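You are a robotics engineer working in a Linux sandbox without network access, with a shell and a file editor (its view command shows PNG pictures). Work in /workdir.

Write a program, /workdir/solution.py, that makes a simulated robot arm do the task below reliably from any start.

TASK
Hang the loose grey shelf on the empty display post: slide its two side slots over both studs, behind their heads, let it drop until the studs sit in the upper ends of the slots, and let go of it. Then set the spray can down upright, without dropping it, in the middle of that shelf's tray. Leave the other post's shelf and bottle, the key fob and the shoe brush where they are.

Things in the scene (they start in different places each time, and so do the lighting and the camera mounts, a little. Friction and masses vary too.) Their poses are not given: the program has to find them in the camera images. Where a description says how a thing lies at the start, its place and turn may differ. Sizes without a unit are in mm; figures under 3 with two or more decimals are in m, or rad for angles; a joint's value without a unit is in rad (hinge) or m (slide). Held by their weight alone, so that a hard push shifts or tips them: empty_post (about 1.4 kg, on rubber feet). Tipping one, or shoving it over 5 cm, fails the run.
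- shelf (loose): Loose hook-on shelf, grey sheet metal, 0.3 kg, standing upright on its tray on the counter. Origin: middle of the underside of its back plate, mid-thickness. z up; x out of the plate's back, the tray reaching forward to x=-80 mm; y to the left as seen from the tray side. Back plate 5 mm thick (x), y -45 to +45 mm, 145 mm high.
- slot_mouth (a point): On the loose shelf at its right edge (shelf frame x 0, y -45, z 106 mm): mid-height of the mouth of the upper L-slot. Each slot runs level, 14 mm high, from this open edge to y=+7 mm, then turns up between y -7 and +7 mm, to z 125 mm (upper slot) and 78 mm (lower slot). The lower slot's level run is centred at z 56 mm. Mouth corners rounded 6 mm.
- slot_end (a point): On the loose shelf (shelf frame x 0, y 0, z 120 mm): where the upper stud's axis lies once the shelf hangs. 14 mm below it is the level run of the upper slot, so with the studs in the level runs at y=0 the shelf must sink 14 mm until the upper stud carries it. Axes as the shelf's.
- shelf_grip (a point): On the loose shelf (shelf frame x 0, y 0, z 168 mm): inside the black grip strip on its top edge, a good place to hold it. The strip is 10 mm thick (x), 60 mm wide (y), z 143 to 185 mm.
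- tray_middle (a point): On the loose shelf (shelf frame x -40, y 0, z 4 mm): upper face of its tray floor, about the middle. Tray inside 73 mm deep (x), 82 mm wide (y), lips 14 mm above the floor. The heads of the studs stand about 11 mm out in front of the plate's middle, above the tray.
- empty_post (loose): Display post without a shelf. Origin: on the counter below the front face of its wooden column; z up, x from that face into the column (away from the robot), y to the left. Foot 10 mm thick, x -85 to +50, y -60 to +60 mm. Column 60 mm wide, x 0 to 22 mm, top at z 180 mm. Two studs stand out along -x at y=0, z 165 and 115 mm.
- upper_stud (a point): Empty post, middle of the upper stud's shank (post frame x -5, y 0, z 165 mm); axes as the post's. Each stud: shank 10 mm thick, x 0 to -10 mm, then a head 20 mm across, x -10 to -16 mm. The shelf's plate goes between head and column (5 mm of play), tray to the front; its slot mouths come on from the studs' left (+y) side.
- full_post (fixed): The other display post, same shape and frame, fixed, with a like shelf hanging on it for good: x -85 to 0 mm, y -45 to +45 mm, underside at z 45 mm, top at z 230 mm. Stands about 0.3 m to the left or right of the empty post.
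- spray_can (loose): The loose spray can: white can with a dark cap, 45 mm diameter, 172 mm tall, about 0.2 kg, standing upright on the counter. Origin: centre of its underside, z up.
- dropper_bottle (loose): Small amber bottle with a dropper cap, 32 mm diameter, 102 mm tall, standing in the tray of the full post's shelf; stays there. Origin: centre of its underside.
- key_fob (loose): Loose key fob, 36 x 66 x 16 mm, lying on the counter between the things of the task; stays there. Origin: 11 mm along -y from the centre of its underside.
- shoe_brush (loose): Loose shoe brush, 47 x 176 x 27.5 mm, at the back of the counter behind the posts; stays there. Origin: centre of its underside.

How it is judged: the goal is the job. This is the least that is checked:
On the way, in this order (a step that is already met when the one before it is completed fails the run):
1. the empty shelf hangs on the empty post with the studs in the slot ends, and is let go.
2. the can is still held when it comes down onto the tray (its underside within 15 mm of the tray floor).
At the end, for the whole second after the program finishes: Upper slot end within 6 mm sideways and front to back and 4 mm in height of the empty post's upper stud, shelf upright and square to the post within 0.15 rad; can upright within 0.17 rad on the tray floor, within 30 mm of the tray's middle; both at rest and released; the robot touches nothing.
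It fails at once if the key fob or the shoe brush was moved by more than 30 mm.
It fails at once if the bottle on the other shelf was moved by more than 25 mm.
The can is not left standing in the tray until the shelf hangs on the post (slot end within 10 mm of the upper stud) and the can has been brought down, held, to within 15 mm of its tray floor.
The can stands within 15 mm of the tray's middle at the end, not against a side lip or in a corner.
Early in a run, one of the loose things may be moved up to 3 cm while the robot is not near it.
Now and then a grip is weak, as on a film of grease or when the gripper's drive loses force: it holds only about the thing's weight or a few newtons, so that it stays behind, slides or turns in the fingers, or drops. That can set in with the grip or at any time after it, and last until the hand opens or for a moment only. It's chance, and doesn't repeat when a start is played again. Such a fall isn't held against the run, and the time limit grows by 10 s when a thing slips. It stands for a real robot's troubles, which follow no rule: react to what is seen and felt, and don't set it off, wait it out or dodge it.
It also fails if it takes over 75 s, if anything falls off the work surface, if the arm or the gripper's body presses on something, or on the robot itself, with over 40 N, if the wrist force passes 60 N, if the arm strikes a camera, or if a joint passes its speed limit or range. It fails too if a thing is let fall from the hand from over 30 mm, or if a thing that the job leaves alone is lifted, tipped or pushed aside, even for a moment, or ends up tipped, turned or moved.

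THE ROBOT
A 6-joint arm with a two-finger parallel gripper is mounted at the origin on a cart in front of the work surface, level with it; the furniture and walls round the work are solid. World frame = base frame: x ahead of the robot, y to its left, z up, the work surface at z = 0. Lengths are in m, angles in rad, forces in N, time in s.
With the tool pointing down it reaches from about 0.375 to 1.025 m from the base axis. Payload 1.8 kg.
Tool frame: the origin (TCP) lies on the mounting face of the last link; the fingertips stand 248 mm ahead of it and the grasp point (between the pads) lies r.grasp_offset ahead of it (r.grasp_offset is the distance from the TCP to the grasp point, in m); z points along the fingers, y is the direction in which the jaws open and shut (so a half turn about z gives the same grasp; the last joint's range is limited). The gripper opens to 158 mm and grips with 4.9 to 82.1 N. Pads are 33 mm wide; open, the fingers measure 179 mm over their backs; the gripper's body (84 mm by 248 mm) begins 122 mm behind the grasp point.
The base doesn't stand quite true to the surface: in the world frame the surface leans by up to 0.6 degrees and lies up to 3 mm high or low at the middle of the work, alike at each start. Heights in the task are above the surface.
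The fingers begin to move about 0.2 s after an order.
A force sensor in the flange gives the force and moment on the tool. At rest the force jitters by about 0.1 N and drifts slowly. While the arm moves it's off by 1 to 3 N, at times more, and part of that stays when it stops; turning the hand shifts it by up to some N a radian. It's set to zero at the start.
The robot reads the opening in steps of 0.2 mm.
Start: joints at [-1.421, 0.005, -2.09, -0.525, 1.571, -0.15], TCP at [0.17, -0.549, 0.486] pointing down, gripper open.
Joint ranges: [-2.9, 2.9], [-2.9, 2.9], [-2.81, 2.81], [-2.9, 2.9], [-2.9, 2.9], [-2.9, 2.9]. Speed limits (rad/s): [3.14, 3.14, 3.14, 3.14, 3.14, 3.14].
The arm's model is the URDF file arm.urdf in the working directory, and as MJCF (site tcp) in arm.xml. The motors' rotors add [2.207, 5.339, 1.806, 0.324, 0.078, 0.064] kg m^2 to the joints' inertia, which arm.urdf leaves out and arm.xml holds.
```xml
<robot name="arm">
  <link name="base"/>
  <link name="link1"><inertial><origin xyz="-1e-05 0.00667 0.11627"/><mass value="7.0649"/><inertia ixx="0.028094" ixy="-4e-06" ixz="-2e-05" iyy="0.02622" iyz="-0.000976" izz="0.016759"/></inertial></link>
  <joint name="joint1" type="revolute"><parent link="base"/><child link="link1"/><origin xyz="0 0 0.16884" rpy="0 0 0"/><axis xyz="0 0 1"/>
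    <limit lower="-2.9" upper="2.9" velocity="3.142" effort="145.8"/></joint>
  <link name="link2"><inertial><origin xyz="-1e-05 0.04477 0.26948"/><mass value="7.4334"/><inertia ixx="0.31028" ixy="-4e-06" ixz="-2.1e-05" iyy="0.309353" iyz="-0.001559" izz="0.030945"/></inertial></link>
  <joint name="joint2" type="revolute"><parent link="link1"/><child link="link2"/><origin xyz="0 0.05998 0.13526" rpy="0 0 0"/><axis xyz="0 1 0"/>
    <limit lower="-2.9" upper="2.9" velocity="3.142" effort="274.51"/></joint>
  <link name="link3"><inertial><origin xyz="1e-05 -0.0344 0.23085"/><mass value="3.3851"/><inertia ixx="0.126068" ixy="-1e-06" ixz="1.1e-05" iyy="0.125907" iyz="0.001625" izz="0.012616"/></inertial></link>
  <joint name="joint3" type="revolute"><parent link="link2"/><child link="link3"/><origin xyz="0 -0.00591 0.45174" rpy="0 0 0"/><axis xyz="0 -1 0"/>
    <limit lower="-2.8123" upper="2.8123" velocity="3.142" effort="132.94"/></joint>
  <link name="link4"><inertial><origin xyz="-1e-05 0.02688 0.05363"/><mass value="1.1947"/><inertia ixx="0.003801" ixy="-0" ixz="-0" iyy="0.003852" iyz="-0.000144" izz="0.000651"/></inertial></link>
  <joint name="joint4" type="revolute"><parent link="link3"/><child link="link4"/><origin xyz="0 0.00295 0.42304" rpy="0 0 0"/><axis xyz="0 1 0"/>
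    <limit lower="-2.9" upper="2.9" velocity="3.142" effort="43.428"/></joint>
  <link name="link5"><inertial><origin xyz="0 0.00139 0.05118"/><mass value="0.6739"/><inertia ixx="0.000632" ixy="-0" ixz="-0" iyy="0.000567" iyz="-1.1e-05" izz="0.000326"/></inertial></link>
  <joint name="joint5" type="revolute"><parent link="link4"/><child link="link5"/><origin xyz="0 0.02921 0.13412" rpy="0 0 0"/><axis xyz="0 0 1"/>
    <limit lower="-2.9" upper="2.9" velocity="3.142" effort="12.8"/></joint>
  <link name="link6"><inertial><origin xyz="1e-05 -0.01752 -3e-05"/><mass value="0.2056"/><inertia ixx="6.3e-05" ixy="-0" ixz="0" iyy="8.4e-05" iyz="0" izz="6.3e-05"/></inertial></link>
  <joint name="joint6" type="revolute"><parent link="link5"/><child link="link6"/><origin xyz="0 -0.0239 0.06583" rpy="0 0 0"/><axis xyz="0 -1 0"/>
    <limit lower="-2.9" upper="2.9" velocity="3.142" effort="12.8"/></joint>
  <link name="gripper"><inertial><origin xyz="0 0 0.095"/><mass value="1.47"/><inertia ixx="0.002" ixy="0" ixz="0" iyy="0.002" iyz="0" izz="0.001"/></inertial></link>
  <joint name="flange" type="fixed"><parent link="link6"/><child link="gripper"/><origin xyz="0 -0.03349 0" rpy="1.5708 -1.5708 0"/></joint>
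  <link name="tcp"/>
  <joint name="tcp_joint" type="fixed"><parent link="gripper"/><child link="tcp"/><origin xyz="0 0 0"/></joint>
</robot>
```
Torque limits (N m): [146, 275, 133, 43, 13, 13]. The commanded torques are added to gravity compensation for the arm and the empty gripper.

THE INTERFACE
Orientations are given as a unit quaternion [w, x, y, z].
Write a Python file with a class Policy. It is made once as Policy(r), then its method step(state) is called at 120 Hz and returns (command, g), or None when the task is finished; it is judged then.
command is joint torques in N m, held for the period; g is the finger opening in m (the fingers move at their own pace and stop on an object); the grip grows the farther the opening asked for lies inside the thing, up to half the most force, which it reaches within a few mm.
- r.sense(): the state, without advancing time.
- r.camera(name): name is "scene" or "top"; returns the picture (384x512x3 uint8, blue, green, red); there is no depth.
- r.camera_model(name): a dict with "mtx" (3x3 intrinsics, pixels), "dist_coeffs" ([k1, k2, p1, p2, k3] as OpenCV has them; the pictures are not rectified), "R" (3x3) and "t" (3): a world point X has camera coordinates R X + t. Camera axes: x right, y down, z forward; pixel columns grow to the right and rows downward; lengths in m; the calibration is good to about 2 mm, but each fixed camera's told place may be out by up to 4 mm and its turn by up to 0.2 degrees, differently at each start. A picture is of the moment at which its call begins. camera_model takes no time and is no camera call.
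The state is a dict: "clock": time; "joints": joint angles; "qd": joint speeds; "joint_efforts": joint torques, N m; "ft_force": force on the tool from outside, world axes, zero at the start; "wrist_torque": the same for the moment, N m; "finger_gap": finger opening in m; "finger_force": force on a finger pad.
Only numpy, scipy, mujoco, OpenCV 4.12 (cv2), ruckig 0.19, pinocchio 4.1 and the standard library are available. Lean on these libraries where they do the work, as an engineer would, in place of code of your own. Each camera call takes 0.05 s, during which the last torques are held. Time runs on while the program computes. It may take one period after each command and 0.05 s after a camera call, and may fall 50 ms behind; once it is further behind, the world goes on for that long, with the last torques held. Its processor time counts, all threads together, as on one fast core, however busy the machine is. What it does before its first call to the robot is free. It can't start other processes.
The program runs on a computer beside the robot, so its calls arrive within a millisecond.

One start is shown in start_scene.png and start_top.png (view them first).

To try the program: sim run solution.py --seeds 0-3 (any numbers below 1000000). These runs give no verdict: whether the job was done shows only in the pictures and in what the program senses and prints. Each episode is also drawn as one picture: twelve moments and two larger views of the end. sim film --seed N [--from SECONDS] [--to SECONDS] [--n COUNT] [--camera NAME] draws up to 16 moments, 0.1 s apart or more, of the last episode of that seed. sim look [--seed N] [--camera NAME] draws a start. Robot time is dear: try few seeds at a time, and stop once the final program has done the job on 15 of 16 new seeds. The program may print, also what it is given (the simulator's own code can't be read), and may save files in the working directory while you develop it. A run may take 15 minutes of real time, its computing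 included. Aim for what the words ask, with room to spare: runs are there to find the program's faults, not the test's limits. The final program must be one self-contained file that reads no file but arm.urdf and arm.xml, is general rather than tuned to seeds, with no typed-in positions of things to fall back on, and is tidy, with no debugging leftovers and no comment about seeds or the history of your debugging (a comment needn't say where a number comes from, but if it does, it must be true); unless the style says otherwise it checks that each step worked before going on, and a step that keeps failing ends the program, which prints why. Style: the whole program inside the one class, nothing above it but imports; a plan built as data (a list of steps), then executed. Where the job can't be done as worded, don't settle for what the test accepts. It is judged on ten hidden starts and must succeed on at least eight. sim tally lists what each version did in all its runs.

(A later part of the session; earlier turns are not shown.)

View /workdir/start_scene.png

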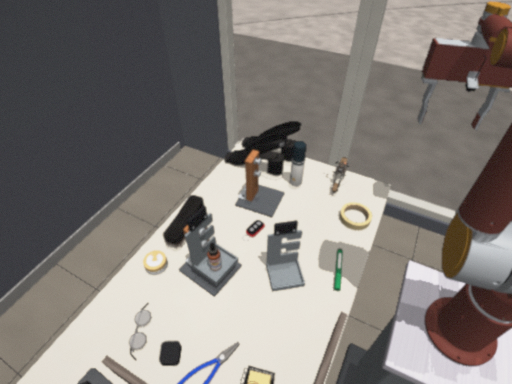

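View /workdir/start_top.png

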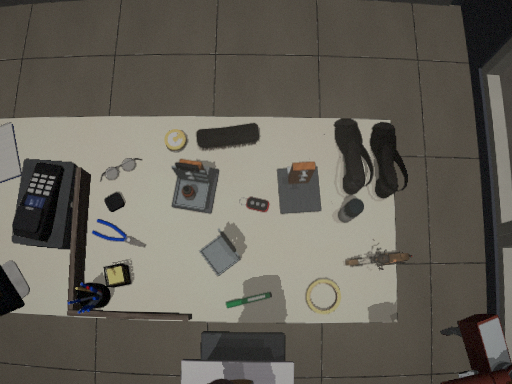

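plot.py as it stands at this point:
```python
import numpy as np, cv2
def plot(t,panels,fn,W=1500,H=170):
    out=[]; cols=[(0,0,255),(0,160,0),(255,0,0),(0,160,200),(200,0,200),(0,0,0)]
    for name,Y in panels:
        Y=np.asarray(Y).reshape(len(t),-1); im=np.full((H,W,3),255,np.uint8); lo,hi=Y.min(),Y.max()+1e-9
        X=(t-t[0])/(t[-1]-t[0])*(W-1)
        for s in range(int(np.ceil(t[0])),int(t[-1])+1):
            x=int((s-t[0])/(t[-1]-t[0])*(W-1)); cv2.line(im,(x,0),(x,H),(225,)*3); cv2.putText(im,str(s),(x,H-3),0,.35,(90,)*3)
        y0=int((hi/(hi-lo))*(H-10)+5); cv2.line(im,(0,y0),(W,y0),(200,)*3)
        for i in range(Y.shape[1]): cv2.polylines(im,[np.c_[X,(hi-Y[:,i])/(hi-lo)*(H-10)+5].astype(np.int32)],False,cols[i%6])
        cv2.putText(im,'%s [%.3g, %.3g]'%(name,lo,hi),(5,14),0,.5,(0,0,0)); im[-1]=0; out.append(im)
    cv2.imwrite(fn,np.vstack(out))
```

```bash
cd /workdir; cat > solution.py <<'E'
import cv2
import mujoco
import numpy as np
import ruckig


class Policy:
    """Hangs the loose shelf on the empty post, then stands the spray can in its tray.

    Things are found by fitting drawn models of them to the pictures; the last millimetres of the
    hanging are found by touch. Poses are 4x4 matrices. The hand's origin is the grasp point.
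    The steps of the plan are generators that yield once per control period.
    """

    DT = 1 / 120
    TRIES = 3

    # The drives: dry and viscous friction, stiffness of the gears, damping gain, torque limit.
    DRY = np.array([7.6, 11.4, 5.5, 2.4, 0.6, 0.6])
    VISCOUS = np.array([4.7, 8.9, 2.4, 1.1, 0.3, 0.28])
    SPRING = np.array([2400, 4400, 2200, 780, 200, 200])
    DAMPING = np.array([150, 300, 110, 21, 5.5, 3.2])
    TORQUE = np.array([146, 275, 133, 43, 13, 13])
    JOINT_RANGE = np.array([2.9, 2.9, 2.81, 2.9, 2.9, 2.9]) - 0.05

    # The part of the counter that is searched (x from, to, y from, to) and its grid.
    AREA = (0.32, 0.86, -0.42, 0.38)
    CELL = 0.004

    # Materials, with black 0 and the counter 1: usual colour, and the spans (rising from 0 to 1,
    # then falling) of brightness and of red minus blue in which they are looked for.
    COLOURS = dict(sheet=(.5, .47, .43), black=(.05, .05, .05), foot=(.38, .33, .31), cap=(.18, .15, .1),
                   wood=(.2, .35, .6), steel=(.8, .75, .7), white=(.62, .61, .6))
    LOOKS = dict(counter=((.35, .95, 2, 3), (-.15, -.05, .15, .3)),
                 sheet=((.05, .2, .78, .95), (-.5, -.3, -.02, .06)),
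                 black=((-2, -1, .14, .3), (-.5, -.3, .04, .12)),
                 cap=((-2, -1, .27, .38), (-.3, -.2, -.06, -.01)),
                 foot=((.08, .18, .45, .6), (-.3, -.15, .02, .08)),
                 wood=((0, .1, .8, 1), (.06, .18, 2, 3)),
                 white=((.2, .4, .85, 1.1), (-.2, -.1, .06, .15)))
    LENS_BLUR = dict(scene=0.7, top=0.45)
    PIXEL_NOISE = 0.25
    GOOD_MATCH = 0.6

    # Per thing: height at which it is held, its thickness there, opening with which it is met.
    HOLDS = dict(shelf=(0.163, 0.010, 0.055), can=(0.130, 0.045, 0.085))
    TRAVEL_HEIGHT = 0.29
    CARRY_HEIGHT = 0.033

    # Places of the shelf's origin in the post's frame.
    FOOT_TOP = 0.010
    BESIDE_STUDS = 0.062
    SLIDE_HEIGHT = 0.059
    HANG_HEIGHT = 0.045
    ON_COLUMN = -0.0025
    MID_PLAY = -0.005

    class Setback(Exception):
        """A step did not work."""

    def __init__(self, r):
        cv2.setNumThreads(1)
        self.r = r
        self.model = mujoco.MjModel.from_xml_path("arm.xml")
        self.data = mujoco.MjData(self.model)
        self.shapes = self.make_shapes()
        self.cameras = {}
        self.things = {}
        self.held = None
        self.hold = None
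        self.hung = False
        self.task = None
        self.plan = [
            dict(name="survey the counter", action=self.survey),
            dict(name="pick up the shelf", action=self.pick, args=("shelf",), thing="shelf"),
            dict(name="bring the shelf to the post", action=self.bring_shelf, thing="shelf"),
            dict(name="feel for the post's foot", action=self.feel_foot, thing="shelf"),
            dict(name="feel for the column", action=self.feel_column, thing="shelf"),
            dict(name="slide the slots over the studs", action=self.slide_on, thing="shelf"),
            dict(name="lower the shelf onto the studs", action=self.seat_shelf, thing="shelf"),
            dict(name="let go of the shelf", action=self.leave_shelf, thing="shelf"),
            dict(name="pick up the can", action=self.pick, args=("can",)),
            dict(name="bring the can over the tray", action=self.bring_can),
            dict(name="set the can down", action=self.set_can),
            dict(name="let go of the can", action=self.leave_can),
        ]

    # ------------------------------------------------------------------ running the plan

    def step(self, state):
        self.state = state
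        if self.task is None:
            self.start_servo()
            self.task = self.execute()
        self.forces = np.vstack([self.forces[1:], state["ft_force"]])
        try:
            next(self.task)
        except StopIteration:
            return None
        return self.servo(), self.opening

    def execute(self):
        """Run the steps in order. After a setback, free the hand and go on from a new survey."""
        failures = [0] * len(self.plan)
        index = 0
        while index < len(self.plan):
            step = self.plan[index]
            try:
                if not (self.hung and step.get("thing") == "shelf"):
                    yield from step["action"](*step.get("args", ()))
                index += 1
            except self.Setback as setback:
                failures[index] += 1
                print(f"{self.state['clock']:.1f} s: could not {step['name']}: {setback}")
                try:
                    yield from self.free_hand()
                except self.Setback as trouble:
                    print(f"Stopping: could not free the hand: {trouble}")
                    return
                if failures[index] == self.TRIES:
                    print(f"Stopping: failed {self.TRIES} times to {step['name']}.")
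                    return
                index = 0
        print("The shelf hangs on the post and the can stands in its tray.")

    def require(self, condition, complaint):
        if not condition:
            raise self.Setback(complaint)

    # ------------------------------------------------------------------ the steps

    def survey(self):
        """Find the posts, the shelf and the can with both cameras, the arm being out of the way."""
        views = yield from self.look("scene", "top")
        shifts = []
        for name in ("post", "full post", "shelf", "can"):
            if name == "shelf" and self.hung:
                continue
            poses = self.find(views, name)
            self.things[name] = self.blend(*poses, 0.5)
            shifts.append([self.things[name][:3, 3] - T[:3, 3] for T in poses])
        for camera, shift in zip(("scene", "top"), np.median(shifts, axis=0)):
            self.shift_camera(camera, shift)

    def pick(self, name):
        height, thickness, opening = self.HOLDS[name]
        post = self.things["post"]
        if name == "can":
            self.things[name] = self.upright(self.things[name][:3, 3], self.yaw(post))
        jaws = np.pi / 2 if name == "shelf" else 0
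        holds = [self.pose((0, 0, height), (0, 0, jaws + flip)) @ self.pose(rotvec=(np.pi, 0, 0))
                 for flip in (0, np.pi)]
        hold = min(holds, key=lambda h: self.wrist_travel(self.things[name] @ h, post @ h))
        self.opening = opening
        yield from self.travel(self.things[name] @ hold)
        view, = yield from self.look("scene")
        for other in self.loose_things():
            self.track(view, other, must=other == name)
        grasp = self.things[name] @ hold
        yield from self.glide(self.at_height(grasp, self.hand()[2, 3]))
        yield from self.glide(grasp, speed=0.25, limit=8)
        yield from self.close(name, hold)
        empty = yield from self.tare()
        yield from self.glide(self.raised(grasp, self.CARRY_HEIGHT), speed=0.1)
        weight = (empty - (yield from self.tare()))[2]
        self.note("weight", weight, self.state["finger_gap"], self.state["finger_force"])

    def bring_shelf(self):
        yield from self.carry(self.free_spot("shelf", self.CARRY_HEIGHT))
        view, = yield from self.look("scene")
        self.track(view, "post")
        self.sight(view, (.004, .005, .004, .05, .005, .01))

    def feel_foot(self):
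        """Stand the tray on the post's foot, which gives the height of the slots to the studs."""
        above = self.on_post(-0.042, 0, self.FOOT_TOP + 0.010)
        yield from self.glide(self.at_height(above, self.hand()[2, 3]), limit=4)
        yield from self.glide(above, limit=4)
        touch = yield from self.probe(self.on_post(-0.042, 0, self.FOOT_TOP - 0.010), 0.012, 2.0)
        self.require(touch is not None, "felt no foot")
        self.correct_hold(touch, 2, self.FOOT_TOP)

    def feel_column(self):
        """Line the shelf up beside the studs by sight, then lay its plate against the column."""
        yield from self.glide(self.on_post(-0.042, 0, self.CARRY_HEIGHT))
        yield from self.glide(self.on_post(-0.028, self.BESIDE_STUDS, self.SLIDE_HEIGHT), limit=4)
        view, = yield from self.look("scene")
        self.sight(view, (.005, .005, .0003, .02, .004, .004))
        y, z = self.BESIDE_STUDS, self.SLIDE_HEIGHT
        yield from self.glide(self.on_post(self.ON_COLUMN - 0.006, y, z), speed=0.05, limit=3)
        touch = yield from self.probe(self.on_post(self.ON_COLUMN + 0.005, y, z), 0.007, 1.3)
        self.require(touch is not None, "felt no column")
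        self.correct_hold(touch, 0, self.ON_COLUMN)
        yield from self.glide(self.on_post(self.MID_PLAY, y, z))

    def slide_on(self):
        """Slide until the studs meet the far side of the slots, then centre the slots on them."""
        x, z, far_side = self.MID_PLAY, self.SLIDE_HEIGHT, -0.002
        snag = yield from self.probe(self.on_post(x, 0.005, z), 0.025, 2.5)
        self.require(snag is None, "the shelf caught on the studs")
        touch = yield from self.probe(self.on_post(x, far_side - 0.007, z), 0.008, 1.3)
        self.require(touch is not None, "felt no end of the slots")
        self.correct_hold(touch, 1, far_side)
        yield from self.glide(self.on_post(x, 0, z))

    def seat_shelf(self):
        touch = yield from self.probe(self.on_post(self.MID_PLAY, 0, self.HANG_HEIGHT - 0.005), 0.012, 2.5)
        self.require(touch is not None, "the studs did not take the shelf's weight")
        short = self.in_post(touch)[2] - self.HANG_HEIGHT
        self.note("seat", short)
        self.require(short < 0.004, f"the shelf stopped {short * 1000:.0f} mm too high")

    def leave_shelf(self):
        """Let go, see that the shelf hangs, and correct the cameras by where it was felt to be."""
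        post = self.things["post"]
        depth = post[:3, 0] * (post[:3, 0] @ (self.hand() - self.carried())[:3, 3])
        for camera in self.cameras:
            self.shift_camera(camera, depth)
        self.things = {name: self.pose(depth) @ T for name, T in self.things.items()}
        yield from self.release()
        view, = yield from self.look("scene")
        self.require(self.see_hung(view), "the shelf is not seen hanging")

    def bring_can(self):
        over = self.in_tray(0.028)
        if np.linalg.norm((self.carried() - over)[:2, 3]) > 0.03:
            spot = self.free_spot("can", self.CARRY_HEIGHT)
            yield from self.carry(spot)
            yield from self.glide(self.at_height(spot, over[2, 3]) @ self.hold, limit=5)
        view, = yield from self.look("scene")
        self.sight(view, (.003, .002, .01, .005, .05, 0))
        yield from self.glide(over @ self.hold, speed=0.12, limit=4)

    def set_can(self):
        snag = yield from self.probe(self.in_tray(0.008) @ self.hold, 0.03, 2.5)
        self.require(snag is None, "the can met something above the tray floor")
        touch = yield from self.probe(self.in_tray(-0.012) @ self.hold, 0.012, 2.0)
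        self.require(touch is not None, "felt no tray floor")
        self.note("can touch", (np.linalg.inv(self.in_tray(0)) @ touch @ np.linalg.inv(self.hold))[:3, 3])

    def leave_can(self):
        yield from self.release()
        view, = yield from self.look("scene")
        self.require(self.see_hung(view), "the shelf no longer hangs")
        can, match = self.fit(view, "can", self.in_tray(0), (.01, .01, .001, .02, .02, 0), ("post", "shelf"))
        offset = np.linalg.inv(self.things["shelf"]) @ can
        miss = np.linalg.norm(offset[:2, 3] - (-0.040, 0))
        self.note("can final", offset[:3, 3], offset[:2, 2], match)
        self.require(match > self.GOOD_MATCH - 0.2 and miss < 0.012, "the can is not seen in the middle of the tray")

    # ------------------------------------------------------------------ handling

    def close(self, name, hold):
        thickness = self.HOLDS[name][1]
        self.opening = max(thickness - 0.015, 0)
        yield from self.wait(1.2, lambda: self.state["finger_force"] > 25)
        yield from self.wait(0.15)
        gap = self.state["finger_gap"]
        self.require(abs(gap - thickness) < 0.004, f"the fingers closed to {gap * 1000:.0f} mm")
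        self.held, self.hold = name, hold

    def release(self):
        """Open the hand and rise clear."""
        if self.held:
            self.things[self.held] = self.carried()
        self.held = None
        self.opening = self.state["finger_gap"] + 0.035
        yield from self.wait(1.0, lambda: self.state["finger_gap"] > self.opening - 0.003)
        hand = self.hand()
        yield from self.glide(self.at_height(hand, max(hand[2, 3], self.TRAVEL_HEIGHT)))

    def free_hand(self):
        self.require(not self.held, "still holding")
        yield from self.release()
        yield from self.swing(np.r_[self.lookout[:5], self.q[5]])

    def watch_grip(self):
        if self.held and self.state["finger_gap"] < self.HOLDS[self.held][1] - 0.005:
            name, self.held = self.held, None
            raise self.Setback(f"the {name} slipped from the fingers")

    def carried(self):
        return self.hand() @ np.linalg.inv(self.hold)

    def on_post(self, x, y, z):
        """The hand's pose that puts the held shelf at a place in the post's frame."""
        return self.things["post"] @ self.pose((x, y, z)) @ self.hold

    def in_post(self, hand):
        """The place of the held thing in the post's frame, for a pose of the hand."""
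        return (np.linalg.inv(self.things["post"]) @ hand @ np.linalg.inv(self.hold))[:3, 3]

    def in_tray(self, height):
        """The can's pose over the tray's middle, a little forward to clear the studs' heads."""
        return self.things["shelf"] @ self.pose((-0.042, 0, 0.004 + height))

    def correct_hold(self, touch, axis, known):
        """Take a touch as proof of the held thing's place along one axis of the post."""
        error = self.in_post(touch)[axis] - known
        self.note("touch", axis, error)
        self.hold = self.pose(np.eye(3)[axis] * error) @ self.hold

    def loose_things(self):
        return [n for n in ("post", "shelf", "can") if n != self.held and not (n == "shelf" and self.hung)]

    # ------------------------------------------------------------------ finding a way

    def clearance(self, name):
        """A function giving the room around a thing for centres (..., 2) and yaws (...)."""
        origin, cell = np.array(self.AREA[::2]) - 0.2, 0.002
        free = np.ones((620, 480), np.uint8)
        for other, T in self.things.items():
            if other != name:
                points = self.apply(T, self.shapes[other]["points"])
                tall = np.int32((points[points[:, 2] > 0.016, :2] - origin) / cell)
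                cv2.fillConvexPoly(free, cv2.convexHull(tall), 0)
        room = cv2.distanceTransform(free, cv2.DIST_L2, 5) * cell
        outline = self.shapes[name]["outline"] @ (1, 1j)

        def measure(centres, yaws):
            z = ((centres - origin) @ (1, 1j))[..., None] + np.exp(1j * np.asarray(yaws))[..., None] * outline
            return room[np.int32(z.imag / cell).clip(0, 619), np.int32(z.real / cell).clip(0, 479)].min(-1)
        return measure

    def free_spot(self, name, height):
        """A roomy place in front of the empty post, square to it, at which to stop with a thing."""
        post, middle = self.things["post"], self.shapes[name]["middle"]
        spots = np.array([(x, y, 0) for x in np.arange(-0.15, -0.085, 0.01) for y in np.arange(-0.06, 0.13, 0.01)])
        room = self.clearance(name)(self.apply(post, spots)[:, :2], self.yaw(post))
        best = spots[np.argmax(8 * np.minimum(room, 0.03) - np.linalg.norm(spots - (-0.13, 0, 0), axis=1))]
        return post @ self.pose(best - middle + (0, 0, height))

    def carry(self, goal):
        """Carry the held thing upright round what is in the way, or over it if there is no gap."""
        start, middle = self.carried(), self.shapes[self.held]["middle"]
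        a, b = self.apply(start, middle), self.apply(goal, middle)
        turn = self.wrap(self.yaw(goal) - self.yaw(start))
        q = self.joints_for(goal @ self.hold)
        turn += 2 * np.pi * np.round(((q[0] - q[5]) - (self.q[0] - self.q[5]) - turn) / (2 * np.pi))
        steps = np.linspace(-0.15, 0.15, 16)
        bends = np.array([(a + b) / 2 + (x, y, 0) for x in steps for y in steps])

        def curve(u, bend):
            return (1 - u) ** 2 * a + 2 * u * (1 - u) * bend + u ** 2 * b

        u = np.linspace(0, 1, 25)
        routes = curve(u[:, None], bends[:, None])
        room = self.clearance(self.held)(routes[..., :2], self.yaw(start) + turn * u)
        lengths = np.linalg.norm(np.diff(routes, axis=1), axis=2).sum(1)
        wanted = np.minimum(0.03, np.minimum(room[0, 0] + 0.1 * u, room[0, -1] + 0.1 * (1 - u)))
        lack = (wanted - room).max(1)
        best = np.argmin(lengths + 10 * lack + 0.3 * np.linalg.norm(bends - (a + b) / 2, axis=1))
        rise = 0 if room[best].min() > 0.004 and lack[best] < 0.015 else 0.22
        self.note("carry", room[best].min(), lack[best], rise, turn)
        upright = self.pose(rotvec=cv2.Rodrigues(start[:3, :3])[0][:, 0])

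        def path(s):
            place = curve(s, bends[best]) + (0, 0, rise)
            return self.pose(place, (0, 0, turn * s)) @ upright @ self.pose(-middle) @ self.hold

        yield from self.glide(path(0))
        yield from self.follow(lambda s: self.solve(path(s)), max(lengths[best], 0.12 * abs(turn)), 0.2, 0.5)
        yield from self.glide(goal @ self.hold)

    # ------------------------------------------------------------------ moving

    def wait(self, seconds, until=lambda: False):
        for _ in range(round(seconds / self.DT)):
            if until():
                return
            yield
            self.watch_grip()

    def tare(self):
        """The force at rest."""
        yield from self.wait(0.22)
        return self.forces.mean(0)

    def follow(self, joints_at, length, speed, acceleration, until=lambda: False):
        """Run along a path given for 0 to 1; brake and return True if the condition comes true."""
        if length < 1e-4:
            return False
        planner, now, ahead = ruckig.Ruckig(1, self.DT), ruckig.InputParameter(1), ruckig.OutputParameter(1)
        now.target_position, now.max_velocity = [length], [speed]
        now.max_acceleration, now.max_jerk = [acceleration], [acceleration / 0.22]
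        stopped, result = False, ruckig.Result.Working
        while result == ruckig.Result.Working:
            if not stopped and until():
                stopped = True
                now.control_interface = ruckig.ControlInterface.Velocity
                now.max_acceleration, now.max_jerk = [3 * acceleration], [60 * acceleration]
            result = planner.update(now, ahead)
            ahead.pass_to_input(now)
            self.q = joints_at(ahead.new_position[0] / length)
            yield
            if not stopped:
                self.watch_grip()
        return stopped

    def line(self, goal, speed, acceleration, until):
        start = self.kinematics(self.q)[0]
        turn = np.linalg.norm(self.difference(goal, start)[3:])
        length = max(np.linalg.norm((goal - start)[:3, 3]), 0.15 * turn)
        return (yield from self.follow(lambda s: self.solve(self.blend(start, goal, s)),
                                       length, speed, acceleration, until))

    def glide(self, goal, speed=0.25, limit=np.inf):
        """Move the hand straight to a pose, giving up if the force changes by more than the limit."""
        rest = self.forces.mean(0)
        bumped = yield from self.line(goal, speed, 0.6, lambda: np.linalg.norm(self.force() - rest) > limit)
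        self.require(not bumped, "bumped into something")

    def probe(self, goal, speed, limit):
        """Move slowly until a force resists. Returns the hand's pose at the touch, or None."""
        rest = yield from self.tare()
        direction = (goal - self.hand())[:3, 3]
        direction /= np.linalg.norm(direction)
        touch = None

        def felt():
            nonlocal touch
            change = self.force() - rest
            if -change @ direction > limit or np.linalg.norm(change) > limit + 3:
                touch = self.hand()
            return touch is not None

        yield from self.line(goal, speed, 0.2, felt)
        return touch

    def swing(self, q):
        start = self.q
        length = np.abs((q - start) * (1, 1, 1, 1, 1, 0.55)).max()
        yield from self.follow(lambda s: start + s * (q - start), length, 1.15, 2.5)

    def travel(self, pose):
        """Move the empty hand to a pose's place at travel height."""
        yield from self.swing(self.joints_for(self.at_height(pose, self.TRAVEL_HEIGHT)))

    def force(self):
        return self.forces[-5:].mean(0)

    # ------------------------------------------------------------------ the arm

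    def start_servo(self):
        self.q = self.state["joints"].copy()
        self.lookout, self.last_q, self.estimate = self.q.copy(), self.q.copy(), self.q.copy()
        self.last_speed, self.integral = np.zeros(6), np.zeros(6)
        self.last_sag = self.dynamics(self.q, np.zeros(6), np.zeros(6)) / self.SPRING
        self.forces = np.zeros((20, 3))
        self.opening = self.state["finger_gap"]
        self.resting = False

    def dynamics(self, q, speed, acceleration):
        self.data.qpos[:], self.data.qvel[:], self.data.qacc[:] = q, speed, acceleration
        mujoco.mj_inverse(self.model, self.data)
        return self.data.qfrc_inverse.copy()

    def servo(self):
        """Torques that follow self.q.

        The joint angles are read behind springy gears, and feeding them back directly makes the
        arm ring; so the fast part of the position estimate comes from the motors' speeds.
        """
        speed = (self.q - self.last_q) / self.DT
        acceleration = np.clip((speed - self.last_speed) / self.DT, -15, 15)
        gravity = self.dynamics(self.q, np.zeros(6), np.zeros(6))
        sag = gravity / self.SPRING
        self.estimate += self.state["qd"] * self.DT - (sag - self.last_sag)
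        self.estimate += 2.5 * self.DT * (self.state["joints"] - self.estimate)
        error = self.last_q - self.estimate
        self.last_q, self.last_speed, self.last_sag = self.q.copy(), speed, sag
        if self.resting:
            return np.zeros(6)
        spring = 30 * self.DAMPING * error
        self.integral = np.clip(self.integral + 3 * self.DT * spring, -0.6 * self.DRY, 0.6 * self.DRY)
        friction = self.DRY * np.tanh((speed + 8 * error) / 0.003) + self.VISCOUS * speed
        torque = (self.dynamics(self.q, speed, acceleration) - gravity + friction
                  + spring + self.integral + self.DAMPING * (speed - self.state["qd"]))
        return np.clip(torque, -0.6 * self.TORQUE, 0.6 * self.TORQUE)

    def kinematics(self, q):
        """The hand's pose and Jacobian."""
        self.data.qpos[:] = q
        mujoco.mj_kinematics(self.model, self.data)
        mujoco.mj_comPos(self.model, self.data)
        site, T, J = self.data.site("tcp"), np.eye(4), np.zeros((6, 6))
        T[:3, :3] = site.xmat.reshape(3, 3)
        T[:3, 3] = site.xpos + self.r.grasp_offset * T[:3, 2]
        mujoco.mj_jac(self.model, self.data, J[:3], J[3:], T[:3, 3].copy(), self.model.body("gripper").id)
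        return T, J

    def hand(self):
        return self.kinematics(self.state["joints"])[0]

    def solve(self, pose, guess=None, rounds=3):
        q = self.q if guess is None else guess
        for _ in range(rounds):
            T, J = self.kinematics(q)
            q = q + np.clip(J.T @ np.linalg.solve(J @ J.T + 1e-6 * np.eye(6), self.difference(pose, T)), -0.3, 0.3)
        if guess is None:
            self.require((np.abs(q) < self.JOINT_RANGE).all() and np.abs(q - self.q).max() < 2.7 * self.DT,
                         "the way is out of the arm's reach")
        return q

    def joints_for(self, pose):
        """Joint angles for a pose, in the posture that the arm starts in."""
        guess = self.lookout.copy()
        guess[0] = np.arctan2(pose[1, 3], pose[0, 3])
        guess[5] = self.wrap(guess[0] - np.arctan2(pose[0, 1], -pose[1, 1]))
        q = self.solve(pose, guess, 25)
        q[5] = self.wrap(q[5])
        return q

    def wrist_travel(self, *poses):
        """How far the last joint turns to pass through some poses; much more if it leaves its range."""
        angles = np.array([self.q[5]] + [self.joints_for(T)[5] for T in poses])
        turns = np.abs(np.diff(angles))
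        return 0.3 * turns[0] + turns[1:].sum() + 100 * np.maximum(np.abs(angles) - 2.65, 0).sum()

    # ------------------------------------------------------------------ seeing

    def look(self, *names):
        """Take pictures. The arm rests on its friction until the next command, so there is time to think."""
        yield from self.wait(0.12)
        self.resting = True
        yield
        self.resting = False
        return [self.develop(name, self.r.camera(name)) for name in names]

    def develop(self, name, picture):
        """A camera's model with its picture, scaled so that black is 0 and the counter is 1."""
        if name not in self.cameras:
            camera = dict(self.r.camera_model(name), blur=self.LENS_BLUR[name])
            camera["rvec"] = cv2.Rodrigues(camera["R"])[0]
            x0, x1, y0, y1 = self.AREA
            corners = self.project(camera, [(x0, y0, 0), (x1, y0, 0), (x1, y1, 0), (x0, y1, 0)])
            area = cv2.fillConvexPoly(np.zeros(picture.shape[:2], np.uint8), corners.astype(np.int32), 1)
            camera["levels"] = np.percentile(picture[area > 0], [1, 65], axis=0)
            self.cameras[name] = camera
        camera = self.cameras[name]
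        black, counter = camera["levels"]
        return dict(camera, eye=-camera["R"].T @ camera["t"], image=np.float32((picture - black) / (counter - black)))

    def shift_camera(self, name, shift):
        camera = self.cameras[name]
        camera["t"] = camera["t"] - camera["R"] @ shift

    def find(self, views, name):
        """A thing's pose as each camera sees it: the likeliest place on which the cameras agree."""
        for start in self.search(views, name, np.eye(4), self.shapes[name]["yaws"], 3):
            poses, matches = zip(*[self.fit(view, name, start, self.shapes[name]["slack"]) for view in views])
            self.note("find", name, poses[0][:2, 3], self.yaw(poses[0]), self.difference(*poses)[[0, 1, 5]], matches)
            if np.mean(matches) > self.GOOD_MATCH and np.linalg.norm((poses[0] - poses[1])[:3, 3]) < 0.02:
                return poses
        raise self.Setback(f"the {name} is not to be seen")

    def track(self, view, name, must=True):
        """Look for a thing at and around its last place, as it may have been moved."""
        last, slack = self.things[name], self.shapes[name]["slack"]
        T, match = self.fit(view, name, last, slack)
        if match < 0.75 or np.linalg.norm((T - last)[:3, 3]) > 0.004:
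            yaws = self.yaw(last) + np.linspace(-0.45, 0.45, 7) * (slack[5] > 0)
            start, = self.search([view], name, self.pose((0, 0, last[2, 3])), np.unique(yaws), 1, near=last)
            T, match = max((T, match), self.fit(view, name, start, slack), key=lambda found: found[1])
        self.note("track", name, self.difference(T, last)[[0, 1, 5]], match)
        if match > self.GOOD_MATCH:
            self.things[name] = T
        else:
            self.require(not must, f"the {name} is not where it was")

    def sight(self, view, slack):
        """See how the held thing sits in the hand."""
        expected = self.carried()
        behind = ("post", "shelf") if self.hung else ("post",)
        T, match = self.fit(view, self.held, expected, slack, behind)
        slip = self.difference(np.linalg.inv(expected) @ T, np.eye(4))
        self.note("sight", slip, match)
        self.require(match > self.GOOD_MATCH and np.linalg.norm(slip[:3]) < 0.015 and np.linalg.norm(slip[3:]) < 0.06,
                     f"the {self.held} has shifted in the fingers")
        self.hold = self.pose(-slip[:3]) @ self.hold

    def see_hung(self, view):
        """See whether the shelf hangs. Its weight tilts it forward by the play behind the studs' heads."""
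        hanging = self.things["post"] @ self.pose((self.ON_COLUMN, 0, self.HANG_HEIGHT), (0, -0.038, 0))
        T, match = self.fit(view, "shelf", hanging, (.003, .003, .003, .02, .02, .02), ("post",))
        error = self.difference(np.linalg.inv(hanging) @ T, np.eye(4))
        self.note("hung", error, match)
        self.hung = match > self.GOOD_MATCH and np.linalg.norm(error[:3]) < 0.006 and np.linalg.norm(error[3:]) < 0.1
        if self.hung:
            self.things["shelf"] = hanging
        return self.hung

    def search(self, views, name, stance, yaws, count, near=None):
        """The likeliest poses of a thing resting in a given stance, by its colours and its outline."""
        shape, pad = self.shapes[name], 60
        x0, x1, y0, y1 = self.AREA if near is None else np.repeat(near[:2, 3], 2) + (-.05, .05, -.05, .05)
        nx, ny = round((x1 - x0) / self.CELL), round((y1 - y0) / self.CELL)
        layers = {}

        def layer(index, material, level):
            if (index, material, level) not in layers:
                view = views[index]
                plane = [[0, self.CELL, x0 - pad * self.CELL], [self.CELL, 0, y0 - pad * self.CELL],
                         [0, 0, level / 100], [0, 0, 1]]
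                layers[index, material, level] = cv2.warpPerspective(
                    self.likeness(view, material), view["mtx"] @ np.c_[view["R"], view["t"]] @ plane,
                    (ny + 2 * pad, nx + 2 * pad), flags=cv2.INTER_LINEAR | cv2.WARP_INVERSE_MAP)
            return layers[index, material, level]

        probes = {material: self.apply(stance, points) for material, points in shape["probes"].items()}
        points = self.apply(stance, shape["points"])
        probes["counter"] = np.c_[self.rectangle(points.min(0)[:2] - 0.007, points.max(0)[:2] + 0.007, 4), np.zeros(16)]
        scores = np.zeros((len(yaws), nx, ny), np.float32)
        for score, yaw in zip(scores, yaws):
            for material, points in probes.items():
                cells = self.apply(self.upright((0, 0, 0), yaw), points) / (self.CELL, self.CELL, 0.01)
                for i, j, level in np.round(cells).astype(int) + (pad, pad, 0):
                    for index in range(len(views)):
                        cv2.scaleAdd(layer(index, material, level)[i:i + nx, j:j + ny], 1 / len(points), score, score)
        found = []
        for _ in range(count):
            k, i, j = np.unravel_index(scores.argmax(), scores.shape)
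            found.append(self.upright((x0 + i * self.CELL, y0 + j * self.CELL, 0), yaws[k]) @ stance)
            self.note("cand", name, scores.max() / len(views) / len(probes), found[-1][:2, 3])
            scores[np.cos(yaws - yaws[k]) > 0.85, max(i - 6, 0):i + 7, max(j - 6, 0):j + 7] = -1
        return found

    def likeness(self, view, material):
        """How well each pixel of the undistorted picture suits a material, from 0 to 1."""
        if "flat" not in view:
            view["flat"] = self.soft(cv2.undistort(view["image"], view["mtx"], view["dist_coeffs"]), 0.6)
        if material not in view:
            grey, warmth = view["flat"].mean(2), view["flat"][..., 2] - view["flat"][..., 0]
            greys, warmths = self.LOOKS[material]
            suits = np.interp(grey, greys, (0, 1, 1, 0)) * np.interp(warmth, warmths, (0, 1, 1, 0))
            view[material] = self.soft(np.float32(suits), 0.8)
        return view[material]

    def fit(self, view, name, start, slack, behind=()):
        """Refine a pose until the drawn thing matches the picture. Returns it and the match, at best 1.

        Slack is how far the pose may be off, as three shifts and three turns in the thing's frame.
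        The colours of the faces and the background are taken from the picture.
        """
        shape, scale = self.shapes[name], 5
        pixels = self.project(view, self.apply(start, shape["points"]))
        corner = np.maximum(pixels.min(0).astype(int) - 10, 0)
        end = np.minimum(pixels.max(0).astype(int) + 11, view["image"].shape[1::-1])
        if (end - corner).min() < 20:
            return start, 0.0
        image, size = view["image"][corner[1]:end[1], corner[0]:end[0]], tuple(end - corner)

        def paint(canvas, solid, T, faces, first):
            points = (self.project(view, self.apply(T, solid["points"])) - corner + 0.5) * scale - 0.5
            points = np.round(points * 16).astype(np.int32)
            for _, loop, _, _, label in faces:
                cv2.fillConvexPoly(canvas, points[loop], first + label, cv2.LINE_8, 4)
            return canvas

        def shrink(canvas):
            return self.soft(np.float32(cv2.resize(canvas, size, interpolation=cv2.INTER_AREA)), view["blur"])

        def moved(x):
            return start @ self.pose(*(x @ freedom).reshape(2, 3))

        def draw(x):
            return paint(backdrop.copy(), shape, moved(x), faces, first)

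        def shade(labels):
            layers = shrink(palette.take(labels).view(np.uint8).reshape(*labels.shape, 4)) / 160
            return layers[..., :3] + layers[..., 3:] * ground

        backdrop, materials = np.zeros((size[1] * scale, size[0] * scale), np.uint8), ["black"]
        cover = backdrop.copy()
        for solid, T in self.in_the_way(name):
            paint(cover, solid, T, solid["faces"], 1)
        seen = shrink(cv2.compare(cover, 0, cv2.CMP_GT)) < 25
        for other in behind:
            solid, T = self.shapes[other], self.things[other]
            paint(backdrop, solid, T, self.facing(view, solid, T), len(materials))
            materials += solid["materials"]
        first = len(materials)
        usual = np.array([self.COLOURS[m] for m in materials + shape["materials"]])
        freedom = np.diag(slack)[np.flatnonzero(slack)]
        nudges = np.diag(0.001 / np.abs(freedom * (1, 1, 1, .08, .08, .08)).sum(1))
        x, weight, faces = np.zeros(len(freedom)), np.float32(seen), self.facing(view, shape, start)
        for blur in (2, 1.5, 1, 1, 0, 0, 0, 0):
            labels = draw(x)
            used = np.flatnonzero(cv2.calcHist([labels], [0], None, [256], [0, 256])[:, 0])
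            share = np.dstack([shrink(cv2.compare(labels, int(i), cv2.CMP_EQ)) / 255 for i in used])
            ground = self.fill_in(image, (share[..., 0] > 0.95) & seen, 3 if blur else 1)
            A = (share[..., 1:] * weight[..., None]).reshape(seen.size, -1)
            rest = ((image - share[..., :1] * ground) * weight[..., None]).reshape(-1, 3)
            palette = np.c_[usual, np.zeros(len(usual))]
            palette[0] = 0, 0, 0, 1
            palette[used[1:], :3] = np.linalg.solve(A.T @ A + np.eye(A.shape[1]), A.T @ rest + usual[used[1:]])
            palette = np.clip(palette * 160 + 0.5, 0, 255).astype(np.uint8).view(np.uint32)[:, 0]
            error = self.soft((image - shade(labels)) * seen[..., None], blur)
            weight = seen / np.sqrt(1 + (error ** 2).mean(2) / (0.15 if blur else 0.06) ** 2)
            trust = weight[..., None] / self.PIXEL_NOISE
            J = np.array([(self.soft(shade(draw(x + n)) - shade(draw(x - n)), blur) * trust).ravel() / (2 * n.sum())
                          for n in nudges])
            x += 1.3 * np.linalg.solve(J @ J.T + np.eye(len(x)), J @ (error * trust).ravel() - x)
        inside = share[..., used >= first].sum(2) > 0.3
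        near = (cv2.dilate(np.uint8(inside), np.ones((3, 3))) > 0) & seen
        self.dbg = (image, shade(labels) * seen[..., None])
        if near.sum() <= 0.5 * inside.sum():
            return start, 0.0
        return moved(x), 1 - np.abs(error[near]).sum() / np.abs(image - shade(backdrop))[near].sum()

    def in_the_way(self, name):
        """Shapes and poses of what may hide a thing: the hand and what it holds."""
        hand, gap = self.hand(), self.state["finger_gap"]
        solids = [(self.shapes["hand"], hand)]
        solids += [(self.shapes["finger"], hand @ self.pose(rotvec=(0, 0, turn)) @ self.pose((0, gap / 2, 0)))
                   for turn in (0, np.pi)]
        if self.held not in (None, name):
            solids.append((self.shapes[self.held], self.carried()))
        return solids

    def facing(self, view, shape, T):
        """The faces that look towards the camera, those of the farthest part first."""
        eye = self.apply(np.linalg.inv(T), view["eye"])
        low, high = shape["bounds"][:, None, 0], shape["bounds"][:, None, 1]
        below = high <= low.transpose(1, 0, 2) + 1e-6
        behind = ((below & (eye > high)) | (below.transpose(1, 0, 2) & (eye < low))).any(2)
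        behind &= ~behind.T
        left, order = list(range(len(low))), []
        while left:
            order.append(left.pop(np.argmin(behind[np.ix_(left, left)].sum(0))))
        return sorted((f for f in shape["faces"] if f[2] @ eye > f[3]), key=lambda f: order.index(f[0]))

    def fill_in(self, image, known, margin):
        """The picture continued smoothly from its known pixels."""
        known = cv2.erode(np.float32(known), np.ones((margin, margin)))
        both = np.dstack([image * known[..., None], known])
        both = self.soft(both, 1.5) + 1e-3 * self.soft(both, 5) + 1e-7
        return both[..., :3] / both[..., 3:]

    @staticmethod
    def soft(image, sigma):
        return cv2.GaussianBlur(image, (0, 0), sigma) if sigma else image

    @staticmethod
    def project(view, points):
        return cv2.projectPoints(np.array(points, float), view["rvec"], view["t"],
                                 view["mtx"], view["dist_coeffs"])[0][:, 0]

    # ------------------------------------------------------------------ shapes, given in mm

    def make_shapes(self):
        """Meshes for drawing, with points of known material and the yaws to try for the search."""
        def box(material, x, y, z):
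            return material, 2, [(x[0], y[0]), (x[1], y[0]), (x[1], y[1]), (x[0], y[1])], z

        def rod(material, axis, centre, radius, span, sides):
            turns = np.arange(sides) * 2 * np.pi / sides
            return material, axis, np.c_[np.cos(turns), np.sin(turns)] * radius + centre, span

        def grid(x, y, z):
            return np.array(np.meshgrid(x, y, z)).reshape(3, -1).T / 1000

        plate = (-2.5, 2.5)
        shelf = [box("sheet", (-76, -2.5), (-41, 41), (0, 4)), box("sheet", (-80, -76), (-45, 45), (0, 18)),
                 box("sheet", (-76, -2.5), (-45, -41), (0, 18)), box("sheet", (-76, -2.5), (41, 45), (0, 18)),
                 box("sheet", plate, (-45, 45), (0, 49)), box("sheet", plate, (7, 45), (49, 125)),
                 box("sheet", plate, (-45, -7), (63, 99)), box("sheet", plate, (-7, 7), (78, 99)),
                 box("sheet", plate, (-45, -7), (113, 125)), box("sheet", plate, (-45, 45), (125, 144)),
                 box("black", (-5, 5), (-30, 30), (144, 185))]
        stand = [box("foot", (-85, 50), (-60, 60), (0, 10)), box("wood", (0, 22), (-30, 30), (10, 180))]
        studs = [rod("steel", 0, (0, z), radius, span, 8)
                 for z in (115, 165) for radius, span in ((5, (-10, 0)), (10, (-16, -10)))]
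        hung = [(m, axis, np.add(outline, (-5, 0)), np.add(span, 45)) for m, axis, outline, span in shelf]
        can = [rod("white", 2, (0, 0), 22.5, (0, 112), 16), rod("cap", 2, (0, 0), 22.5, (112, 171), 16)]
        flat, facing_robot = (.02, .02, 0, 0, 0, .2), np.linspace(-0.75, 0.75, 11)
        return {
            "shelf": dict(
                self.mesh(shelf), slack=flat, yaws=np.arange(36) * np.pi / 18, middle=np.array([-0.0375, 0, 0]),
                outline=self.rectangle((-0.0425, -0.045), (0.0425, 0.045), 6),
                probes=dict(sheet=np.r_[grid((-72, -40, -8), (-37, 0, 37), 10), grid(0, (-35, 0, 35), (35, 85, 135))],
                            black=grid(0, (-22, 0, 22), (160, 175)))),
            "post": dict(
                self.mesh(stand + studs), slack=flat, yaws=facing_robot,
                probes=dict(foot=grid((-77, -50, -25), (-52, -20, 20, 52), 10),
                            wood=np.r_[grid((6, 16), (-22, 0, 22), 178), grid(5, (-22, 22), (40, 90, 140))])),
            "full post": dict(
                self.mesh(stand + hung), slack=flat, yaws=facing_robot,
                probes=dict(sheet=np.r_[grid((-77, -13), (-37, 37), 55), grid(-5, (-35, 35), (80, 130, 180))],
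                            black=grid(-5, (-22, 0, 22), (205, 220)), wood=grid(16, (-22, 0, 22), 178),
                            foot=grid((-78, -30, 42), (-54, 54), 10))),
            "can": dict(
                self.mesh(can), slack=(.02, .02, 0, 0, 0, 0), yaws=np.zeros(1), middle=np.zeros(3),
                outline=rod("white", 2, (0, 0), 0.0225, None, 12)[2],
                probes=dict(cap=grid((-12, 0, 12), (-12, 0, 12), (150, 168)), white=grid((-6, 6), (-6, 6), (15, 45)))),
            "hand": self.mesh([box("steel", (-48, 48), (-130, 130), (-240, -116)),
                               box("steel", (-55, 55), (-55, 55), (-370, -240))]),
            "finger": self.mesh([box("steel", (-20, 20), (-1, 15), (-45, 15)),
                                 box("steel", (-24, 24), (-1, 40), (-122, -45))]),
        }

    @staticmethod
    def mesh(prisms):
        """Join prisms into a mesh in metres. Faces that are lit alike share a label."""
        points, faces, bounds, labels = [], [], [], {}
        for part, (material, axis, outline, span) in enumerate(prisms):
            n = len(outline)
            solid = np.roll([(*p, h) for h in span for p in outline], axis + 1, 1) / 1000
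            sides = [[i, (i + 1) % n, (i + 1) % n + n, i + n] for i in range(n)]
            for loop in [list(range(n))[::-1], list(range(n, 2 * n))] + sides:
                a, b, c = solid[loop[:3]]
                normal = np.cross(b - a, c - b)
                normal /= np.linalg.norm(normal)
                label = labels.setdefault((material, *np.round(1.4 * normal)), len(labels))
                faces.append((part, np.add(loop, len(points)), normal, normal @ a, label))
            points.extend(solid)
            bounds.append((solid.min(0), solid.max(0)))
        return dict(points=np.array(points), faces=faces, bounds=np.array(bounds),
                    materials=[key[0] for key in labels])

    @staticmethod
    def rectangle(low, high, per_side):
        corners = np.array([low, (high[0], low[1]), high, (low[0], high[1]), low])
        return np.concatenate([np.linspace(a, b, per_side, endpoint=False) for a, b in zip(corners, corners[1:])])

    # ------------------------------------------------------------------ poses

    @staticmethod
    def pose(xyz=(0, 0, 0), rotvec=(0, 0, 0)):
        T = np.eye(4)
        T[:3, :3] = cv2.Rodrigues(np.array(rotvec, float))[0]
        T[:3, 3] = xyz
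        return T

    def upright(self, xyz, yaw):
        return self.pose(xyz, (0, 0, yaw))

    def raised(self, T, height):
        return self.pose((0, 0, height)) @ T

    def at_height(self, T, z):
        return self.raised(T, z - T[2, 3])

    def blend(self, A, B, share):
        change = share * self.difference(B, A)
        T = self.pose(rotvec=change[3:]) @ A
        T[:3, 3] = A[:3, 3] + change[:3]
        return T

    @staticmethod
    def difference(B, A):
        """The shift and the turn, in world axes, that take pose A to pose B."""
        quaternion, turn = np.zeros(4), np.zeros(3)
        mujoco.mju_mat2Quat(quaternion, (B[:3, :3] @ A[:3, :3].T).ravel())
        mujoco.mju_quat2Vel(turn, quaternion, 1)
        return np.r_[B[:3, 3] - A[:3, 3], turn]

    @staticmethod
    def apply(T, points):
        return np.asarray(points) @ T[:3, :3].T + T[:3, 3]

    @staticmethod
    def yaw(T):
        return np.arctan2(T[1, 0], T[0, 0])

    @staticmethod
    def wrap(angle):
        return (angle + np.pi) % (2 * np.pi) - np.pi

    def note(self, *a): pass
E
cat > devtail.py <<'E'

import pickle, hashlib
Base = Policy
class Policy(Base):
    def __init__(s, r):
        super().__init__(r); s.log=[]; s.pics=[]; s.fits=[]; s.id=None
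        np.set_printoptions(precision=4, suppress=True, linewidth=200)
    def note(s, *a):
        if a[0] != 'cand': print('%.2f' % s.state['clock'], *[x if isinstance(x,str) else np.round(x,4) for x in a])
    def develop(s, name, pic):
        v = super().develop(name, pic)
        if s.id is None: s.id = hashlib.md5(pic.tobytes()).hexdigest()[:6]; print('FILE', s.id)
        s.pics.append((name, pic, dict(s.cameras[name]), s.state, dict(s.things), s.held, s.hold, s.hung)); return v
    def fit(s, view, name, *a, **k):
        out = super().fit(view, name, *a, **k); s.fits.append((s.state['clock'], name, out[1], s.dbg)); return out
    def dump(s):
        pickle.dump((s.log, s.pics, s.fits), open('/workdir/data/r_%s.pkl' % s.id, 'wb'))
    def step(s, st):
        try: out = super().step(st)
        except Exception: s.dump(); raise
        h = s.hand()
        s.log.append(np.r_[st['clock'], h[:3,3], s.difference(h, s.kinematics(s.q)[0]), st['ft_force'], st['wrist_torque'], st['finger_gap'], st['finger_force'], st['joints'], st['qd']])
        if out is None or (st['clock'] > 73 and not hasattr(s,'late')): s.late=1; s.dump()
        return out
E
cat > go.sh <<'E'
#!/bin/bash
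cat solution.py devtail.py $2 > dev.py; sim run dev.py --seeds $1 > run.log; cat run.log >> all.log
awk '/^seed [0-9]+:/{s=$2;sub(":","",s)} /FILE/{print "mv data/r_"$2".pkl data/run"s".pkl"}' run.log | sh; grep -v FILE run.log
E
chmod +x go.sh
cat > pl.py <<'E'
import pickle,sys,numpy as np,cv2;from plot import plot
L,P,F=pickle.load(open(f'data/run{sys.argv[1]}.pkl','rb'));L=np.array(L)
a,b=(float(sys.argv[2]),float(sys.argv[3])) if len(sys.argv)>2 else (0,99)
L=L[(L[:,0]>a)&(L[:,0]<b)]
plot(L[:,0],[('hand',L[:,1:4]-L[0,1:4]),('err mm',1e3*L[:,4:7]),('err mrad',1e3*L[:,7:10]),('Fx',L[:,10]),('Fy',L[:,11]),('Fz',L[:,12]),('M',L[:,13:16]),('gap',L[:,16]),('ff',L[:,17])],'p.png',H=140)
T=[]
for t,n,m,d in F:
    if not a<t<b: continue
    im=np.zeros((110,180,3),np.uint8)
    for k,x in enumerate(d): x=np.clip(x*210+15,0,255)[:110,:90]; im[:x.shape[0],k*90:k*90+x.shape[1]]=x
    im=cv2.resize(im,None,fx=2.2,fy=2.2,interpolation=cv2.INTER_NEAREST);cv2.putText(im,'%.1f %s %.2f'%(t,n,m),(3,236),0,.5,(0,255,255));T.append(im)
T=T[-24:]
while len(T)%4: T.append(T[0]*0)
if T: cv2.imwrite('f.png',np.vstack([np.hstack(T[i:i+4]) for i in range(0,len(T),4)]))
E
cat > off.py <<'E'
import pickle,numpy as np,sys,time
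from solution import Policy
np.set_printoptions(precision=3,suppress=True,linewidth=170)
class R:
    grasp_offset=.2364
    def camera(s,n): return s.d[n][0]
    def camera_model(s,n): return s.d[n+'_m']
for i in range(12):
    r=R();r.d=pickle.load(open(f'data/s{i}.pkl','rb'));P=Policy(r);P.state=r.d['st'];P.start_servo();P.note=lambda *a:print(i,*[x if isinstance(x,str) else np.round(x,3) for x in a]) if a[1] in sys.argv[1:] else 0
    t=time.process_time()
    for _ in P.survey(): pass
    print(time.process_time()-t)
E
OPENBLAS_NUM_THREADS=1 python off.py can "full post"
```

```text
0 cand full post 0.775 [ 0.676 -0.192]
0 cand full post 0.608 [0.672 0.088]
0 cand full post 0.591 [ 0.672 -0.176]
0 find full post [ 0.673 -0.194] 0.091 [-0.009  0.    -0.001] [0.783 0.781]
0 cand can 0.773 [ 0.444 -0.12 ]
0 cand can 0.683 [ 0.856 -0.228]
0 cand can 0.681 [ 0.856 -0.196]
0 find can [ 0.445 -0.119] 0.0 [-0.008  0.008  0.   ] [0.86 0.89]
1.12633571
1 cand full post 0.749 [0.652 0.168]
1 cand full post 0.659 [ 0.632 -0.18 ]
1 cand full post 0.585 [ 0.636 -0.188]
1 find full post [0.653 0.167] -0.028 [0.004 0.001 0.006] [0.819 0.796]
1 cand can 0.739 [ 0.484 -0.128]
1 cand can 0.66 [ 0.48  -0.156]
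1 cand can 0.659 [ 0.856 -0.216]
1 find can [ 0.489 -0.147] 0.0 [ 0.024 -0.019  0.   ] [0.884 0.489]
1 find can [ 0.489 -0.148] 0.0 [0.003 0.008 0.   ] [0.888 0.898]
1.0884784
2 cand full post 0.792 [ 0.692 -0.184]
2 cand full post 0.619 [ 0.692 -0.156]
2 cand full post 0.617 [0.676 0.108]
2 find full post [ 0.687 -0.18 ] -0.194 [-0.006  0.006  0.008] [0.777 0.747]
2 cand can 0.776 [ 0.416 -0.144]
2 cand can 0.682 [ 0.412 -0.112]
2 cand can 0.623 [0.676 0.376]
2 find can [ 0.415 -0.142] 0.0 [-0.005  0.014  0.   ] [0.805 0.886]
0.9509541020000003
3 cand full post 0.818 [0.664 0.176]
3 cand full post 0.654 [ 0.668 -0.132]
3 cand full post 0.568 [ 0.66 -0.14]
3 find full post [0.667 0.178] -0.147 [0.002 0.005 0.002] [0.83  0.799]
3 cand can 0.807 [ 0.524 -0.252]
3 cand can 0.642 [ 0.856 -0.24 ]
3 cand can 0.636 [ 0.856 -0.212]
3 find can [ 0.528 -0.258] 0.0 [0.004 0.001 0.   ] [0.859 0.784]
0.9592907289999997
4 cand full post 0.786 [ 0.668 -0.176]
4 cand full post 0.605 [ 0.668 -0.148]
4 cand full post 0.597 [0.688 0.148]
4 find full post [ 0.673 -0.176] -0.152 [ 0.004  0.    -0.004] [0.797 0.8  ]
4 cand can 0.707 [ 0.496 -0.224]
4 cand can 0.637 [0.708 0.332]
4 cand can 0.611 [0.684 0.376]
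4 find can [ 0.505 -0.227] 0.0 [0.005 0.003 0.   ] [0.85  0.845]
1.0972389429999998
5 cand full post 0.809 [0.668 0.196]
5 cand full post 0.655 [ 0.632 -0.144]
5 cand full post 0.562 [ 0.624 -0.156]
5 find full post [0.671 0.197] -0.188 [0.004 0.003 0.016] [0.857 0.831]
5 cand can 0.65 [ 0.46  -0.088]
5 cand can 0.638 [ 0.468 -0.056]
5 cand can 0.633 [0.712 0.332]
5 find can [ 0.46  -0.081] 0.0 [0.004 0.007 0.   ] [0.888 0.889]
1.09544439
6 cand full post 0.798 [ 0.7   -0.164]
6 cand full post 0.666 [ 0.696 -0.136]
6 cand full post 0.563 [0.68  0.136]
6 find full post [ 0.702 -0.161] -0.066 [0.002 0.001 0.009] [0.816 0.827]
6 cand can 0.68 [ 0.42 -0.1 ]
6 cand can 0.66 [ 0.84  -0.204]
6 cand can 0.633 [ 0.856 -0.232]
6 find can [ 0.419 -0.088] 0.0 [0.003 0.01  0.   ] [0.887 0.924]
1.044461095
7 cand full post 0.813 [0.664 0.172]
7 cand full post 0.683 [ 0.648 -0.144]
7 cand full post 0.571 [ 0.64  -0.152]
7 find full post [0.66  0.173] 0.139 [-0.005  0.    -0.004] [0.821 0.812]
7 cand can 0.696 [ 0.44  -0.172]
7 cand can 0.651 [ 0.84  -0.232]
7 cand can 0.645 [ 0.84  -0.204]
7 find can [ 0.437 -0.171] 0.0 [-0.005  0.008  0.   ] [0.88  0.828]
1.0175304150000004
8 cand full post 0.778 [ 0.664 -0.164]
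8 cand full post 0.664 [ 0.66  -0.136]
8 cand full post 0.595 [0.64  0.192]
8 find full post [ 0.668 -0.161] -0.056 [ 0.004 -0.     0.005] [0.824 0.839]
8 cand can 0.687 [ 0.412 -0.164]
8 cand can 0.663 [ 0.856 -0.244]
8 cand can 0.658 [ 0.856 -0.216]
8 find can [ 0.411 -0.167] 0.0 [0.004 0.004 0.   ] [0.842 0.899]
0.945273705
9 cand full post 0.755 [0.688 0.16 ]
9 cand full post 0.66 [ 0.676 -0.116]
9 cand full post 0.565 [ 0.676 -0.132]
9 find full post [0.682 0.163] 0.18 [-0.008  0.001 -0.007] [0.828 0.838]
9 cand can 0.724 [ 0.42  -0.132]
9 cand can 0.636 [ 0.416 -0.104]
9 cand can 0.618 [0.704 0.332]
9 find can [ 0.419 -0.137] 0.0 [-0.007  0.009  0.   ] [0.863 0.882]
0.9175677029999996
10 cand full post 0.826 [ 0.636 -0.204]
10 cand full post 0.635 [ 0.624 -0.176]
10 cand full post 0.615 [0.66 0.12]
10 find full post [ 0.635 -0.202] 0.152 [-0.001  0.002  0.004] [0.834 0.821]
10 cand can 0.685 [ 0.448 -0.212]
10 cand can 0.684 [ 0.832 -0.232]
10 cand can 0.678 [ 0.832 -0.204]
10 find can [ 0.446 -0.207] 0.0 [-0.003  0.011  0.   ] [0.861 0.896]
0.9846020309999997
11 cand full post 0.814 [ 0.648 -0.144]
11 cand full post 0.616 [ 0.648 -0.116]
11 cand full post 0.583 [0.652 0.152]
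11 find full post [ 0.652 -0.142] -0.148 [0.003 0.    0.018] [0.785 0.813]
11 cand can 0.775 [ 0.432 -0.188]
11 cand can 0.648 [ 0.428 -0.16 ]
11 cand can 0.639 [ 0.42  -0.216]
11 find can [ 0.432 -0.201] 0.0 [0.005 0.002 0.   ] [0.748 0.737]
1.0995228899999994
```

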